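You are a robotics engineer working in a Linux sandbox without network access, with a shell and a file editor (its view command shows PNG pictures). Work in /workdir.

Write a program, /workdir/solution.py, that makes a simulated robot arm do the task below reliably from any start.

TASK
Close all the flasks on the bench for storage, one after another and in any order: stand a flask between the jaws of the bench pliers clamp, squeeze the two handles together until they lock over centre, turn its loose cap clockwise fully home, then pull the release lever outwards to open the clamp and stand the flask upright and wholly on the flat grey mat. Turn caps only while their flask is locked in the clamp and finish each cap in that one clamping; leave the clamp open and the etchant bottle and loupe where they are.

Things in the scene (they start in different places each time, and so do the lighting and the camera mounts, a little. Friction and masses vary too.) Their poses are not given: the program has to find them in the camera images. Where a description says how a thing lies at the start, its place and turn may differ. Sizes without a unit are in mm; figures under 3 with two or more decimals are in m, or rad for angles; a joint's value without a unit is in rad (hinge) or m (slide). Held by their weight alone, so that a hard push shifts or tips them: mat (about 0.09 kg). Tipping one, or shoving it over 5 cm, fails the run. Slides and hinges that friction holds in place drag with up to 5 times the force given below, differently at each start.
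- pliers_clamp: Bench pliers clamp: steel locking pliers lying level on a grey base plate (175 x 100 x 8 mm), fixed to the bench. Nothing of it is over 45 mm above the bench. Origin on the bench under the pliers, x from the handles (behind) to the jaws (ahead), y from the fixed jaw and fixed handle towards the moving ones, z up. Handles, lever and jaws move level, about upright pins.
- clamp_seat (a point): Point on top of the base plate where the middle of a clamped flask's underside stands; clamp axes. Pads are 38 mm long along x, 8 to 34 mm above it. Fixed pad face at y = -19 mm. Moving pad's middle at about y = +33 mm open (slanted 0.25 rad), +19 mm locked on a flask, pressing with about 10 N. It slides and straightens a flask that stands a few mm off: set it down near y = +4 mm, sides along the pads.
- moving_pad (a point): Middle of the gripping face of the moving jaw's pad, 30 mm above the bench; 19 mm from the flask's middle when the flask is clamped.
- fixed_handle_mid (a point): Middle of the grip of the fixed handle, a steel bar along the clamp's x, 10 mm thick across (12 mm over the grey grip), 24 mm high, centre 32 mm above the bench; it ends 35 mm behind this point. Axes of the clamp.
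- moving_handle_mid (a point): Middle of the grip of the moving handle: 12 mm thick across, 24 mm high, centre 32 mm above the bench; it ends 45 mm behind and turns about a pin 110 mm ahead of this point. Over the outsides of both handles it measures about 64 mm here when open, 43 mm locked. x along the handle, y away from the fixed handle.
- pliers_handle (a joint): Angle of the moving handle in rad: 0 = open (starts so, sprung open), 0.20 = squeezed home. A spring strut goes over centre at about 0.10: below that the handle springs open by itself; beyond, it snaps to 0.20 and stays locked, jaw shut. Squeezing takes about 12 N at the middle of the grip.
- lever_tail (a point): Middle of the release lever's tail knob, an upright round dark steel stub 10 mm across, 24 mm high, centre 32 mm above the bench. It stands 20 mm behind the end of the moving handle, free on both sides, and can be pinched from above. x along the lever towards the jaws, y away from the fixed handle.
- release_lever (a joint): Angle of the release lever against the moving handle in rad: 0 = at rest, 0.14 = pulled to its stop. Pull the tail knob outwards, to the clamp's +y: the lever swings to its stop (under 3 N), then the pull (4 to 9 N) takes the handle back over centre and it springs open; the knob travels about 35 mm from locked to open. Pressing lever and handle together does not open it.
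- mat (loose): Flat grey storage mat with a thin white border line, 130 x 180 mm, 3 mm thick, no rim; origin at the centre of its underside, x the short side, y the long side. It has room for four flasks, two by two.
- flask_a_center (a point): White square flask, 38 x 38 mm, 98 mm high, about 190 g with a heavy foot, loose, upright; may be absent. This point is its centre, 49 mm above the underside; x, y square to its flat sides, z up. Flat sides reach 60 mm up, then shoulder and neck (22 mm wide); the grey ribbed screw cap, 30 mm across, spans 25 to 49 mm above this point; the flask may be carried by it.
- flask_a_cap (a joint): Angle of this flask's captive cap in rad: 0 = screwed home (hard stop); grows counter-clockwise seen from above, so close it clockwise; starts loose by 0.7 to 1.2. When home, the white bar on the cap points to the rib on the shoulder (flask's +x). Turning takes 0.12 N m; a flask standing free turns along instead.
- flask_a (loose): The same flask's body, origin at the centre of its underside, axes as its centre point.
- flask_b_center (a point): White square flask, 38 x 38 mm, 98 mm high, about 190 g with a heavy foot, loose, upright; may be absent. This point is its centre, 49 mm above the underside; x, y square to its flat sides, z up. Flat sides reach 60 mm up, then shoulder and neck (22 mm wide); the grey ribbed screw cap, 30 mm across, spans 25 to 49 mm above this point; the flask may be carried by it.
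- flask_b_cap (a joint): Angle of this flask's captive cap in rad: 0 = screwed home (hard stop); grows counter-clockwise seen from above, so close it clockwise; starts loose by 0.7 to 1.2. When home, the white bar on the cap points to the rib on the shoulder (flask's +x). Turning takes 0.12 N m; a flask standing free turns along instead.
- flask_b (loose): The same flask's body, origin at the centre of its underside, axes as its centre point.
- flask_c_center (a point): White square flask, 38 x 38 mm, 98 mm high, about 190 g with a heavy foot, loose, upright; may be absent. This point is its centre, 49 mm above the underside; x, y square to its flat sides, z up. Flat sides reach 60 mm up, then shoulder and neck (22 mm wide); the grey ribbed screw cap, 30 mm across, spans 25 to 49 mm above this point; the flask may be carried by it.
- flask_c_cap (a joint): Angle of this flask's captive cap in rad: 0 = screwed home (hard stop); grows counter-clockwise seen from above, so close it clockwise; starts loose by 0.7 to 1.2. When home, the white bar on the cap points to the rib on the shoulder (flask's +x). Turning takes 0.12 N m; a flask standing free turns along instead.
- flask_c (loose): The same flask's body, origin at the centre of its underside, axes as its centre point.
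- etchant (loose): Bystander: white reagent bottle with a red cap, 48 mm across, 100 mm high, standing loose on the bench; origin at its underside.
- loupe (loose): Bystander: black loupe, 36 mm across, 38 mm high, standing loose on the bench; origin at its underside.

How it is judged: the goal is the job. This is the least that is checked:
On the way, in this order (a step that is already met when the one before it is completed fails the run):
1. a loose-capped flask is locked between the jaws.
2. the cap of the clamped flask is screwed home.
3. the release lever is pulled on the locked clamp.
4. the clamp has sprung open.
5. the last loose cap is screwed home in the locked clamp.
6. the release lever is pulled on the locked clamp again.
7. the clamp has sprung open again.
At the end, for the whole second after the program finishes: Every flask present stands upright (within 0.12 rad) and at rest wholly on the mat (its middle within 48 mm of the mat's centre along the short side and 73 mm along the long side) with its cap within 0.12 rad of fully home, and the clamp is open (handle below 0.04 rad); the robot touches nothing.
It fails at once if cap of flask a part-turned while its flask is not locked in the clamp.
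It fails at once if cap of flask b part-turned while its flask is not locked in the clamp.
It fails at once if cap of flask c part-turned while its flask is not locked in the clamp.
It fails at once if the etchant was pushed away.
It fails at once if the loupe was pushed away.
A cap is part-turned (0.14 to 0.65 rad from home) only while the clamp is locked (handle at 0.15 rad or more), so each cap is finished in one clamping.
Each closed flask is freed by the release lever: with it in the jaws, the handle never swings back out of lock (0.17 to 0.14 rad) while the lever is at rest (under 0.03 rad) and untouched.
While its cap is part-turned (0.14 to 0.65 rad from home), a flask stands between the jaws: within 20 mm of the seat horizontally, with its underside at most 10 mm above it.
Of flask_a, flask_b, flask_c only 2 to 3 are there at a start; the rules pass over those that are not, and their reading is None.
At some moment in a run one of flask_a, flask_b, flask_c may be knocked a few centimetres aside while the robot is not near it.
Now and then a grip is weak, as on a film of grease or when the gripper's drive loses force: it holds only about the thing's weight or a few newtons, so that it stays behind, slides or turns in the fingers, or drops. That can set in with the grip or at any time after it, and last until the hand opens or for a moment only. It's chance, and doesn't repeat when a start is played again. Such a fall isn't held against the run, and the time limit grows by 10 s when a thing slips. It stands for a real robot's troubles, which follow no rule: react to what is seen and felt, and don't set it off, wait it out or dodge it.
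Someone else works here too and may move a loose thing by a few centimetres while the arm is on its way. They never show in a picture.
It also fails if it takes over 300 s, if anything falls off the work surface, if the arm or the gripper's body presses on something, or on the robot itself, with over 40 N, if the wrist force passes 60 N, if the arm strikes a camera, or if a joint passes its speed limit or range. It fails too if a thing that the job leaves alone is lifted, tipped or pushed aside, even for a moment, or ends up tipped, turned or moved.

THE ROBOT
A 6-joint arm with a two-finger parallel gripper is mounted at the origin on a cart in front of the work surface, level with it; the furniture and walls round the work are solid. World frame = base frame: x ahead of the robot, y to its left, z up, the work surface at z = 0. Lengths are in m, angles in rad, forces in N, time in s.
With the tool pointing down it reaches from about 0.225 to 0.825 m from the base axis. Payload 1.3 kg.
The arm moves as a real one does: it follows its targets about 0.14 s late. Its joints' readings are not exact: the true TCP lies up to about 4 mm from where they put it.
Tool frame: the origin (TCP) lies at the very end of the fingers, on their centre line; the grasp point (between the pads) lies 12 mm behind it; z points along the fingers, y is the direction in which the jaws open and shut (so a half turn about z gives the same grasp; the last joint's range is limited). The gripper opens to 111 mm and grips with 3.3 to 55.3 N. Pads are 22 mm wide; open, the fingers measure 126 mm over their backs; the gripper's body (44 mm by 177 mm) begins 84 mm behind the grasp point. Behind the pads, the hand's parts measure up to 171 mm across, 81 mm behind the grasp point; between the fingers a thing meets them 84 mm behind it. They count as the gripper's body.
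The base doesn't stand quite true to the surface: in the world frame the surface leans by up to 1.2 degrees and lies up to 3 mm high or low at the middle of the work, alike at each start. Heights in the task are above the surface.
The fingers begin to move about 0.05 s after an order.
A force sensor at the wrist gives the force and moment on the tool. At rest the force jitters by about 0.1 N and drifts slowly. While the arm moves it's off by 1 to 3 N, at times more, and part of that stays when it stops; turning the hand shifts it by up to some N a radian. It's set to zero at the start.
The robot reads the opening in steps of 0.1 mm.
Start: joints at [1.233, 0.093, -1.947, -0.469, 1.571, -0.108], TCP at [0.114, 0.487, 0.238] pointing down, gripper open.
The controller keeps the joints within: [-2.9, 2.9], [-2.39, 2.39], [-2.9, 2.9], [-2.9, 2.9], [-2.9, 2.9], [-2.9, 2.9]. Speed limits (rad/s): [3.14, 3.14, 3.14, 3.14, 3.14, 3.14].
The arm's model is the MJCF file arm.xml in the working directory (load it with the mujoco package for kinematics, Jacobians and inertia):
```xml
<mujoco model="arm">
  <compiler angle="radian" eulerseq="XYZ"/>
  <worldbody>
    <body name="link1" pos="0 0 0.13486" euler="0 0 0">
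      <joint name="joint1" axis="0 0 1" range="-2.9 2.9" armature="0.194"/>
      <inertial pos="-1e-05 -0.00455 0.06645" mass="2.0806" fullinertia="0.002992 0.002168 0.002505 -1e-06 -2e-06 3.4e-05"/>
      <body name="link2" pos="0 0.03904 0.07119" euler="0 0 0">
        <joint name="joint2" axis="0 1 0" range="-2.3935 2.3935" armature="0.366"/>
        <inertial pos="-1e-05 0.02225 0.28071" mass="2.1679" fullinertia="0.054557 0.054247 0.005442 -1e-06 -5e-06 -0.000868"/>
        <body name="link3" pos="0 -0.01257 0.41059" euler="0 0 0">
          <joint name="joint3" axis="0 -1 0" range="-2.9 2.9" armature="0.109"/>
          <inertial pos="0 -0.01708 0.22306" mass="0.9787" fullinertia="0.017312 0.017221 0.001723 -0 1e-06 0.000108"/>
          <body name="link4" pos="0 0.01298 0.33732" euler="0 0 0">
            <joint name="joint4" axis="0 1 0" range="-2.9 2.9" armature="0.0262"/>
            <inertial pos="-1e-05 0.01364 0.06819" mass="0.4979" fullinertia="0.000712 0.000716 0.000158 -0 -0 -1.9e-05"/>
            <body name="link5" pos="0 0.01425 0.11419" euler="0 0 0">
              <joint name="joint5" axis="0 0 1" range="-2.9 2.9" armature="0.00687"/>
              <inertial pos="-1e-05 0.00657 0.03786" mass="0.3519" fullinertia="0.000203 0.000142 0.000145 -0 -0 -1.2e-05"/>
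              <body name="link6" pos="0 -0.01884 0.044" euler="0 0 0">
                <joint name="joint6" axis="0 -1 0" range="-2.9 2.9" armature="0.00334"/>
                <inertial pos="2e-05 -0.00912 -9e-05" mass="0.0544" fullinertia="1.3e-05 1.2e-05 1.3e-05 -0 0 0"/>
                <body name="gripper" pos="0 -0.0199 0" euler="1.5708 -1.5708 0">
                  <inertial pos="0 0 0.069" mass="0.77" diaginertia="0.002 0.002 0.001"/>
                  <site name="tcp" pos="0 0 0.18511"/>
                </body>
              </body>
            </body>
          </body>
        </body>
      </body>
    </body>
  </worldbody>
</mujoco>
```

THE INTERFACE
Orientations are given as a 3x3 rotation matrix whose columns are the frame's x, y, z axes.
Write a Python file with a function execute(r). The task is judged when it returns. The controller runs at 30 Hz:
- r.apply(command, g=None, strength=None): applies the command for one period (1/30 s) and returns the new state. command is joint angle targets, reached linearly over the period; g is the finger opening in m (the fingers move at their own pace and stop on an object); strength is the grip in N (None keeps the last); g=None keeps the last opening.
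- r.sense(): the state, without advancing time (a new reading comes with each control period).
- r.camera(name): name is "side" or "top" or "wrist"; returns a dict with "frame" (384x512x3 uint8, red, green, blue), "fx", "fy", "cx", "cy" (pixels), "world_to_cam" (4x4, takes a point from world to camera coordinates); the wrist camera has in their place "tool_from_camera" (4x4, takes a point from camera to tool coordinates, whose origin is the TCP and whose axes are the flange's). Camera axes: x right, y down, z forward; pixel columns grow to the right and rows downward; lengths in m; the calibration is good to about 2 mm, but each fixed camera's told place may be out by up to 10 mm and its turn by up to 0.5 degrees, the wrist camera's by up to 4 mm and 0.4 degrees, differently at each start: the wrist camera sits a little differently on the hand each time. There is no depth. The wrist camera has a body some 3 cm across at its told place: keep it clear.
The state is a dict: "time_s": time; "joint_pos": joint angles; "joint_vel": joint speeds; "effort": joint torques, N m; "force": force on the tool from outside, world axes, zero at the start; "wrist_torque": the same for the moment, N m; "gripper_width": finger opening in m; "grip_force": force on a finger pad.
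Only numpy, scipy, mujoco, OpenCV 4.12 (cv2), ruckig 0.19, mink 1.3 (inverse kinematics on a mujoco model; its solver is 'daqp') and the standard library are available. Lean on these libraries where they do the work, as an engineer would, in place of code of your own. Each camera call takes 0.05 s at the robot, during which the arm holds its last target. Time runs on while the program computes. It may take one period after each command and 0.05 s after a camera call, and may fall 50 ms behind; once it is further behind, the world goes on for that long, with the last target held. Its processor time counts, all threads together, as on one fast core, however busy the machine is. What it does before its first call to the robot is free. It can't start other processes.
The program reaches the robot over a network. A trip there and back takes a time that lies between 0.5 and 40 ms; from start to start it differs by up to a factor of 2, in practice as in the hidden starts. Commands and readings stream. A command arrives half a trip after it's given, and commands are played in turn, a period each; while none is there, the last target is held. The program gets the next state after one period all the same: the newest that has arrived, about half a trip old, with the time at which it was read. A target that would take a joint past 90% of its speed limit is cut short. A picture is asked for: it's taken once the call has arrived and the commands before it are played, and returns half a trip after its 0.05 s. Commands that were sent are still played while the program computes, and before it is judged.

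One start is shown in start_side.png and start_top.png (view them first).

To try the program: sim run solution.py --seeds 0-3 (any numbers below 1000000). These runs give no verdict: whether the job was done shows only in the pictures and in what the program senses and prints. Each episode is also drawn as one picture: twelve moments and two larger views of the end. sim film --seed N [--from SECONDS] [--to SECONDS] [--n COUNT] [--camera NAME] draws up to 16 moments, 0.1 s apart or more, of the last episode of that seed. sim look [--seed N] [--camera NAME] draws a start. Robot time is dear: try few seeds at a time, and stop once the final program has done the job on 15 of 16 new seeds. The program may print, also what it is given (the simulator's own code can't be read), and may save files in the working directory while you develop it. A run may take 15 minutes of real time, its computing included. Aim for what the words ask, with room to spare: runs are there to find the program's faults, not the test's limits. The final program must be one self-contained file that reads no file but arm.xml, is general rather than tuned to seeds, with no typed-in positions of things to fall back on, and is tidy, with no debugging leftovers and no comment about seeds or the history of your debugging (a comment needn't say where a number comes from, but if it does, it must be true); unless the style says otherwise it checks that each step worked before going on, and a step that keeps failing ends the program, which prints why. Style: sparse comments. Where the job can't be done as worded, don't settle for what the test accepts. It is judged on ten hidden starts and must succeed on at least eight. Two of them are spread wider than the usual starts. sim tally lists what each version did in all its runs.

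View /workdir/start_side.png

View /workdir/start_top.png

```bash
cd /workdir; ls -la; sim --help; sim run --help; sim film --help; sim look --help; nproc; python -V
```

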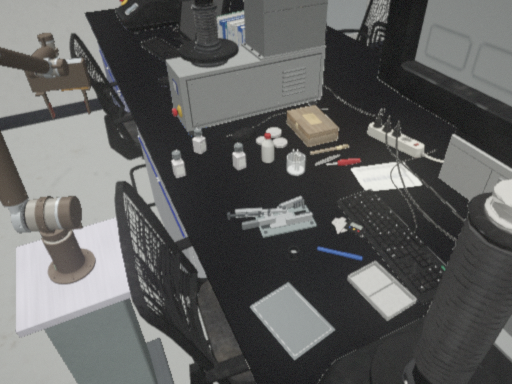

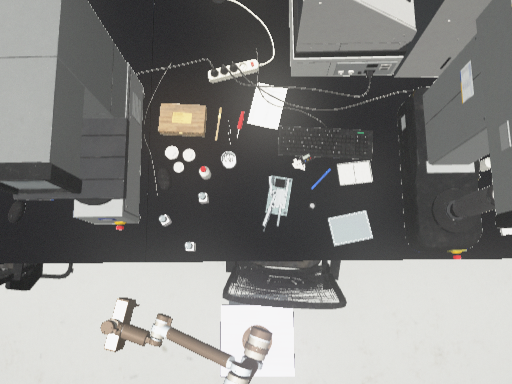

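```text
total 612
drwxr-xr-x  3 agent agent   4096 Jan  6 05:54 .
drwxr-xr-x 23 root  root    4096 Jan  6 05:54 ..
-rw-r--r--  1 agent agent   2086 Jan  1  1970 arm.xml
drwxr-xr-x  2 agent agent   4096 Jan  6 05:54 pics
-rw-r--r--  1 agent agent 331216 Jan  1  1970 start_side.png
-rw-r--r--  1 agent agent 275845 Jan  1  1970 start_top.png
usage: sim [-h] {run,look,film,tally} ...

positional arguments:
  {run,look,film,tally}

options:
  -h, --help            show this help message and exit
usage: sim run [-h] [--seeds SEEDS] [--film] program

positional arguments:
  program

options:
  -h, --help     show this help message and exit
  --seeds SEEDS
  --film
usage: sim film [-h] [--seed SEED] [--from START] [--to STOP] [--n N]
                [--camera CAMERA]

options:
  -h, --help       show this help message and exit
  --seed SEED
  --from START
  --to STOP
  --n N
  --camera CAMERA
usage: sim look [-h] [--seed SEED] [--camera CAMERA]

options:
  -h, --help       show this help message and exit
  --seed SEED
  --camera CAMERA
4
Python 3.13.15
```

```bash
cd /workdir; for s in 0 1 2 3 4 5 6 7; do sim look --seed $s --camera top; done; sim look --seed 1; ls pics
```

```text
picture: /workdir/pics/look_1.png
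picture: /workdir/pics/look_2.png
picture: /workdir/pics/look_3.png
picture: /workdir/pics/look_4.png
picture: /workdir/pics/look_5.png
picture: /workdir/pics/look_6.png
picture: /workdir/pics/look_7.png
picture: /workdir/pics/look_8.png
picture: /workdir/pics/look_9.png
look_1.png
look_2.png
look_3.png
look_4.png
look_5.png
look_6.png
look_7.png
look_8.png
look_9.png
```

```bash
cd /workdir; python -c "
import cv2,numpy as np
I=[cv2.imread(f'pics/look_{i}.png') for i in range(1,10)]
print([i.shape for i in I])
cv2.imwrite('m.png',np.vstack([np.hstack(I[i:i+2]) for i in (0,2,4,6)]))"
```

View /workdir/m.png

View /workdir/pics/look_9.png

```text
[(384, 512, 3), (384, 512, 3), (384, 512, 3), (384, 512, 3), (384, 512, 3), (384, 512, 3), (384, 512, 3), (384, 512, 3), (384, 512, 3)]
```

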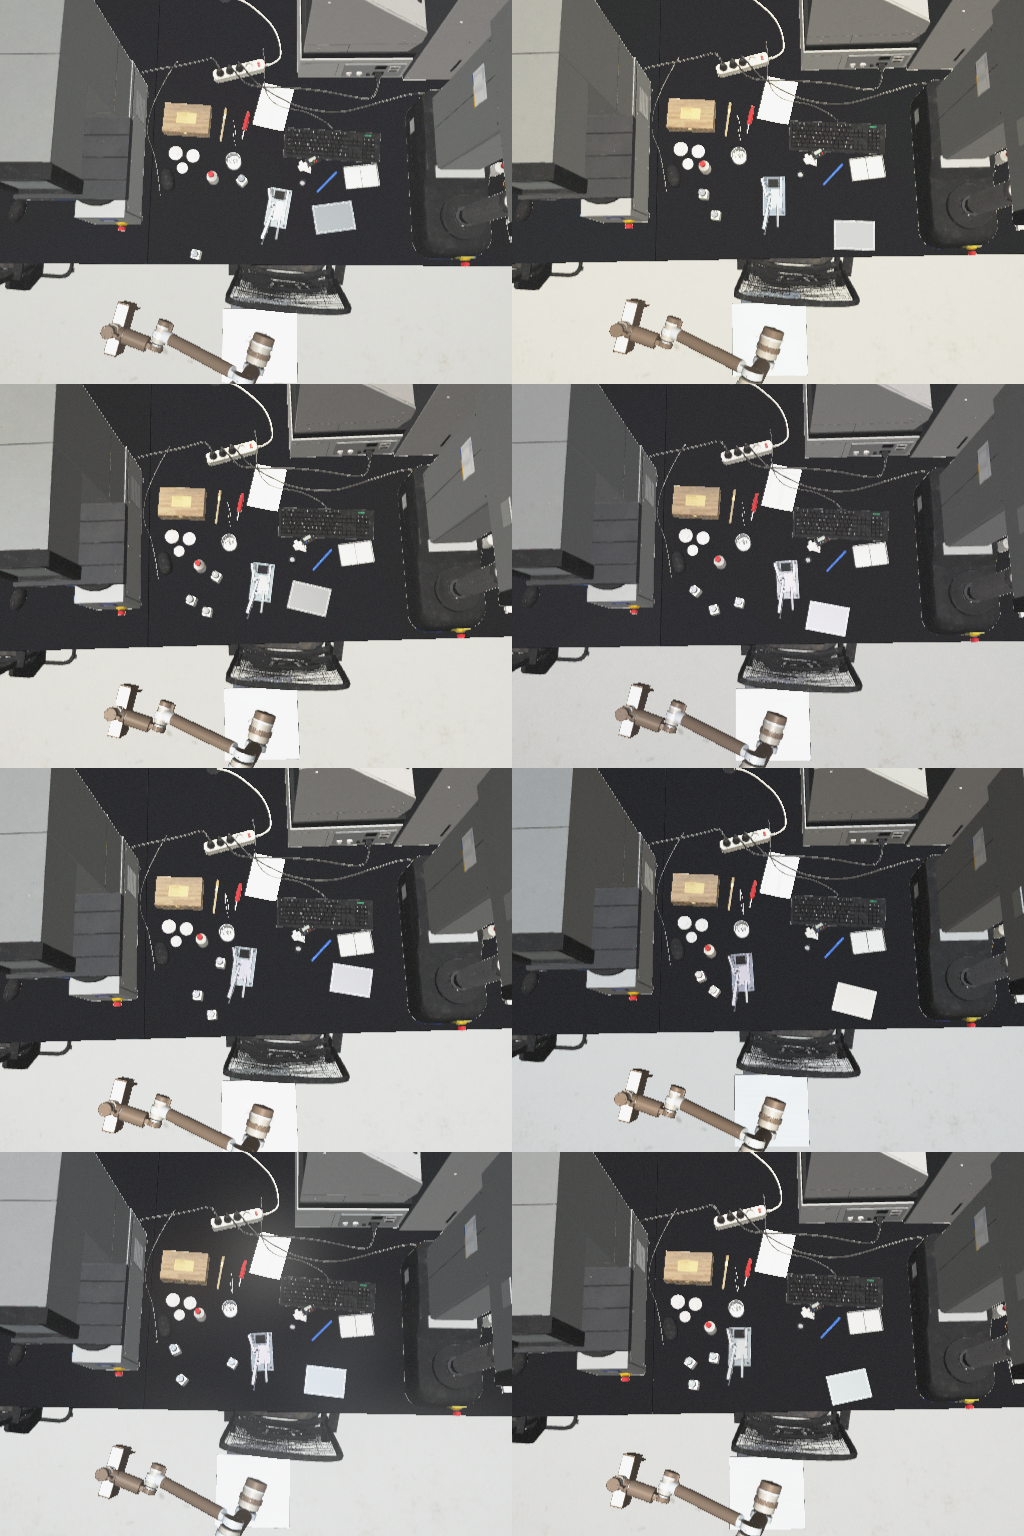

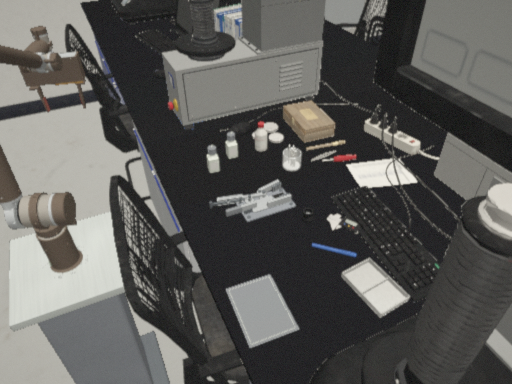

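```bash
cd /workdir; mkdir -p d; cat > p0.py <<'E'
import numpy as np, cv2, pickle
def execute(r):
    np.set_printoptions(precision=4,suppress=True)
    print(r.sense())
    for n in ("top","side","wrist"):
        c=r.camera(n); print(n,{k:v for k,v in c.items() if k!='frame'})
        cv2.imwrite(f'd/{n}.png',c['frame'][...,::-1])
E
sim run p0.py --seeds 0; ls d; python -c "
import mujoco,numpy as np
m=mujoco.MjModel.from_xml_path('arm.xml');d=mujoco.MjData(m);d.qpos[:]=[1.233, 0.093, -1.947, -0.469, 1.571, -0.108];mujoco.mj_forward(m,d);print(d.site_xpos,d.site_xmat.reshape(3,3).round(3),d.xpos)"
```

View /workdir/d/wrist.png

```text
seed 0: ran (1.55 s)
  peaks (forces smoothed over 0.04 s; joint_speed as a share of its limit): {'wrist_N': 0.01, 'joint_speed': 0.0}
  printed:
    {'time_s': 0.0, 'joint_pos': array([ 1.2332,  0.0928, -1.9541, -0.4597,  1.5768, -0.1078]), 'joint_vel': array([ 0.0002, -0.0007, -0.0006, -0.0001, -0.0035,  0.0002]), 'effort': array([ -1.8635, -16.2934,   7.972 ,  -1.6076,  -0.0375,   0.0124]), 'force': array([0., 0., 0.]), 'wrist_torque': array([-0.0001, -0.0008,  0.0005]), 'grip_force': 0.0, 'gripper_width': 0.111137}
    top {'fx': 446.3615302863381, 'fy': 446.3615302863381, 'cx': 252.45135227308123, 'cy': 197.92663781583346, 'world_to_cam': array([[-0.0008, -0.9995, -0.0328,  0.0324],
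           [-0.9875,  0.006 , -0.1574,  0.6323],
           [ 0.1575,  0.0323, -0.987 ,  1.9111],
           [ 0.    ,  0.    ,  0.    ,  1.    ]])}
    side {'fx': 405.6158794361101, 'fy': 405.6158794361101, 'cx': 257.61638803784956, 'cy': 186.15613058573925, 'world_to_cam': array([[ 0.8972, -0.4396, -0.0412, -0.5399],
           [-0.2988, -0.5358, -0.7897,  0.2404],
           [ 0.3251,  0.7209, -0.6121,  1.1529],
           [ 0.    ,  0.    ,  0.    ,  1.    ]])}
    wrist {'fx': 278.2500672885738, 'fy': 278.2500672885738, 'cx': 252.04164516620298, 'cy': 193.0966411391821, 'tool_from_camera': array([[-0.0004, -0.9717, -0.2364,  0.0661],
           [ 1.    , -0.0004,  0.    ,  0.0179],
           [-0.0001, -0.2364,  0.9717, -0.1645],
           [ 0.    ,  0.    ,  0.    ,  1.    ]])}
1 run
side.png
top.png
wrist.png
[[0.11404748 0.48685683 0.23845541]] [[ 0.228  0.974 -0.   ]
 [ 0.974 -0.228 -0.   ]
 [-0.    -0.    -1.   ]] [[ 0.          0.          0.        ]
 [ 0.          0.          0.13486   ]
 [-0.03683374  0.0129382   0.20605   ]
 [-0.01233754  0.04474742  0.61486568]
 [ 0.07512541  0.33291175  0.46233762]
 [ 0.09952429  0.44537114  0.46231436]
 [ 0.11410138  0.48688223  0.4434654 ]
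 [ 0.11409621  0.48687975  0.4235654 ]]
```

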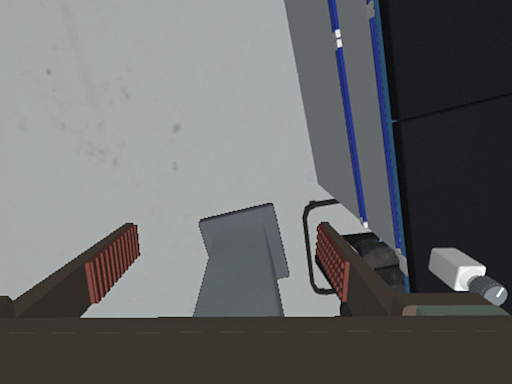

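```bash
cd /workdir; cat > base.py <<'E'
import numpy as np, cv2, pickle, mujoco
from scipy.spatial.transform import Rotation as Rot
M=mujoco.MjModel.from_xml_path('arm.xml');D=mujoco.MjData(M)
def fk(q):
    D.qpos[:]=q;mujoco.mj_kinematics(M,D);T=np.eye(4);T[:3,:3]=D.site_xmat[0].reshape(3,3);T[:3,3]=D.site_xpos[0];return T
def down(y):
    c,s=np.cos(y),np.sin(y);return np.array([[c,s,0],[s,-c,0],[0,0,-1.]])
def ik(p,R,q):
    q=np.array(q,float);J=np.zeros((6,6))
    for i in range(50):
        T=fk(q);e=np.r_[p-T[:3,3],Rot.from_matrix(R@T[:3,:3].T).as_rotvec()]
        if abs(e).max()<1e-6:break
        mujoco.mj_comPos(M,D);mujoco.mj_jacSite(M,D,J[:3],J[3:],0)
        q+=np.clip(np.linalg.solve(J.T@J+1e-6*np.eye(6),J.T@e),-.3,.3)
    return q
class A:
    def __init__(s,r):
        s.r=r;s.s=r.sense();s.q=s.s['joint_pos'].copy();T=fk(s.q);s.p=T[:3,3].copy();s.y=np.arctan2(T[1,0],T[0,0]);s.shots=[];s.log=[]
    def step(s,**k):
        s.s=s.r.apply(s.q,**k);s.log.append((s.q.copy(),s.s))
    def move(s,p,y,v=.25):
        p=np.array(p,float);n=int(30*max(1.875*np.linalg.norm(p-s.p)/v,1.875*abs(y-s.y)/1.5,.5));p0,y0=s.p,s.y
        for i in range(1,n+1):
            u=i/n;u=u**3*(10-15*u+6*u*u);s.p=p0+(p-p0)*u;s.y=y0+(y-y0)*u;s.q=ik(s.p,down(s.y),s.q);s.step()
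    def wait(s,t,**k):
        for i in range(int(t*30)):s.step(**k)
    def shot(s,n='wrist'):
        s.wait(.5);c=s.r.camera(n);c['q']=s.s['joint_pos'];c['qc']=s.q.copy();c['name']=n;s.shots.append(c)
        print(n,(fk(c['q'])[:3,3]-s.p).round(4),s.s['force'].round(2));return c
def ground(c,u,v,z):
    T=np.linalg.inv(c['world_to_cam']);d=T[:3,:3]@[(u-c['cx'])/c['fx'],(v-c['cy'])/c['fy'],1];return T[:3,3]+d*(z-T[2,3])/d[2]
E
cat base.py > p1.py; cat >> p1.py <<'E'
def execute(r):
    a=A(r);c=a.shot('top');a.shot('side')
    cl=ground(c,277,212,.02);f1=ground(c,196,254,.09);f2=ground(c,242,180,.09);mt=ground(c,334,217,0)
    print(cl,f1,f2,mt)
    a.move([.42,.25,.25],0);a.shot()
    a.move([*f1[:2],.14],0);a.shot()
    a.move([*f1[:2],.14],1.2);a.shot()
    a.move([*f1[:2],.2],0)
    a.move([*f2[:2],.2],0);a.shot()
    a.move([*f2[:2],.13],0);a.shot()
    a.move([*cl[:2],.2],0);a.shot()
    a.move([cl[0]-.04,cl[1],.13],0);a.shot()
    a.move([cl[0]-.08,cl[1],.07],0);a.shot()
    a.move([cl[0],cl[1],.07],0);a.shot()
    a.move([*cl[:2],.13],1.57);a.shot()
    a.move([*cl[:2],.13],-1.57);a.shot()
    a.move([cl[0],cl[1]-.06,.08],0);a.shot()
    a.move([mt[0]-.05,mt[1],.2],0);a.shot()
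    a.shot('top');a.shot('side')
    pickle.dump((a.shots,a.log),open('d/p1.pkl','wb'))
E
sim run p1.py --seeds 0; python -c "
import pickle,cv2,numpy as np
S=pickle.load(open('d/p1.pkl','rb'))[0]
I=[s['frame'][...,::-1] for s in S[2:]]
print(len(I))
cv2.imwrite('m.png',np.vstack([np.hstack(I[i:i+3]) for i in range(0,15,3)]))"
```

View /workdir/m.png

```text
seed 0: ran (34.08 s)
  peaks (forces smoothed over 0.04 s; joint_speed as a share of its limit): {'wrist_N': 1.69, 'joint_speed': 0.52}
  printed:
    top [-0.0004 -0.0005 -0.0004] [-0.21 -0.53 -0.4 ]
    side [-0.0001 -0.0002 -0.0001] [ 0.02  0.18 -0.07]
    [ 0.57341986 -0.07759183  0.02      ] [0.38688926 0.26855922 0.09      ] [0.70509505 0.07425465 0.09      ] [ 0.55226466 -0.33129062  0.        ]
    wrist [-0.0001  0.0001 -0.    ] [ 0.82 -0.47 -0.05]
    wrist [0.0004 0.0001 0.0004] [ 1.31 -0.74  0.15]
    wrist [-0.      0.0001  0.    ] [ 0.59  0.38 -0.29]
    wrist [-0.0001  0.0004  0.    ] [ 0.72 -0.76 -0.1 ]
    wrist [ 0.0005 -0.0002  0.0009] [ 0.44 -0.71  0.29]
    wrist [ 0.0002  0.001  -0.0001] [ 0.66 -0.74 -0.14]
    wrist [0.0002 0.0001 0.0008] [ 0.78 -1.1  -0.45]
    wrist [0.0003 0.0002 0.0003] [ 0.86 -1.23 -0.39]
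    wrist [-0.0005 -0.0002 -0.0003] [ 0.92 -0.4   0.12]
    wrist [-0.0001  0.0001 -0.0003] [-0.58  0.25 -0.1 ]
    wrist [0.     0.0001 0.    ] [-0.27 -2.3  -0.04]
    wrist [ 0.0003 -0.0001  0.0005] [ 0.89 -1.43 -0.1 ]
    wrist [ 0.0002  0.0004 -0.0001] [ 0.86 -0.96 -0.16]
    top [-0.0001 -0.0001 -0.    ] [ 0.95 -0.95 -0.19]
    side [-0.0001 -0.0001 -0.    ] [ 0.87 -1.11  0.11]
seed 0 drawn, picture: /workdir/pics/film_2_0.png
1 run
15
```

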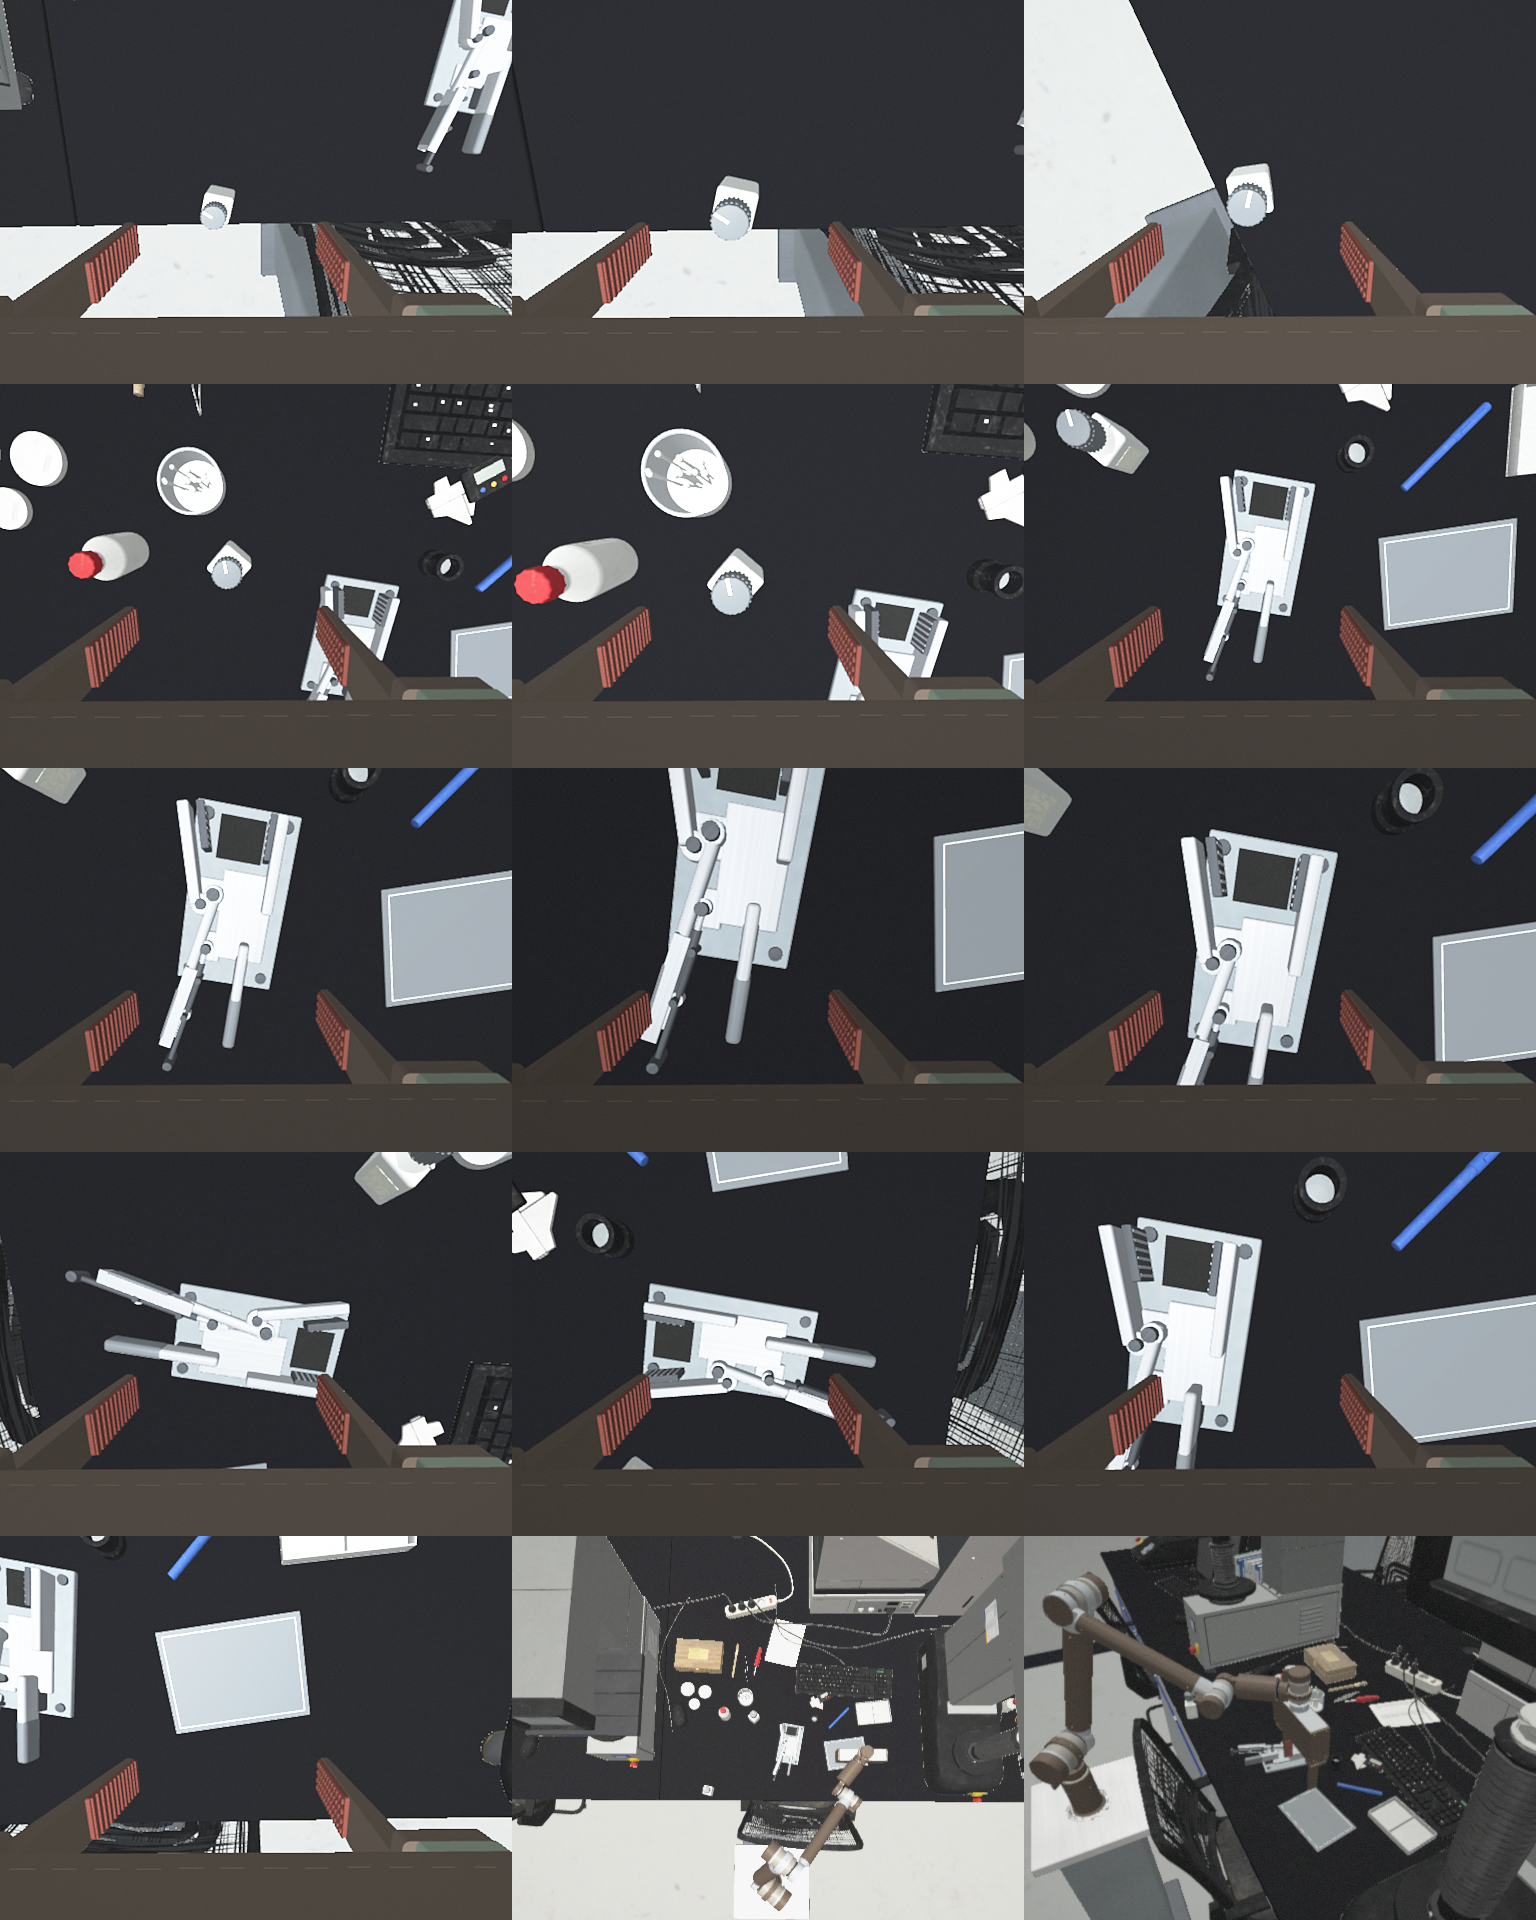

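```bash
cd /workdir; python -c "
import pickle,cv2,numpy as np
S=pickle.load(open('d/p1.pkl','rb'))[0]
I=[s['frame'][...,::-1] for s in S[2:]]
z=lambda im,x,y,w,h,k:cv2.resize(im[y:y+h,x:x+w],None,fx=k,fy=k,interpolation=cv2.INTER_CUBIC)
cv2.imwrite('m.png',np.hstack([z(I[6],130,10,200,310,4),z(I[8],130,10,200,310,4)]))
cv2.imwrite('m2.png',np.vstack([np.hstack([z(I[1],175,160,100,100,5),z(I[2],175,150,100,100,5),z(I[4],175,150,100,100,5)]),np.hstack([z(I[5],28,5,100,100,5),z(S[0]['frame'][...,::-1],160,165,100,100,5),z(S[1]['frame'][...,::-1],200,100,100,100,5)])]))"
```

View /workdir/m.png

View /workdir/m2.png

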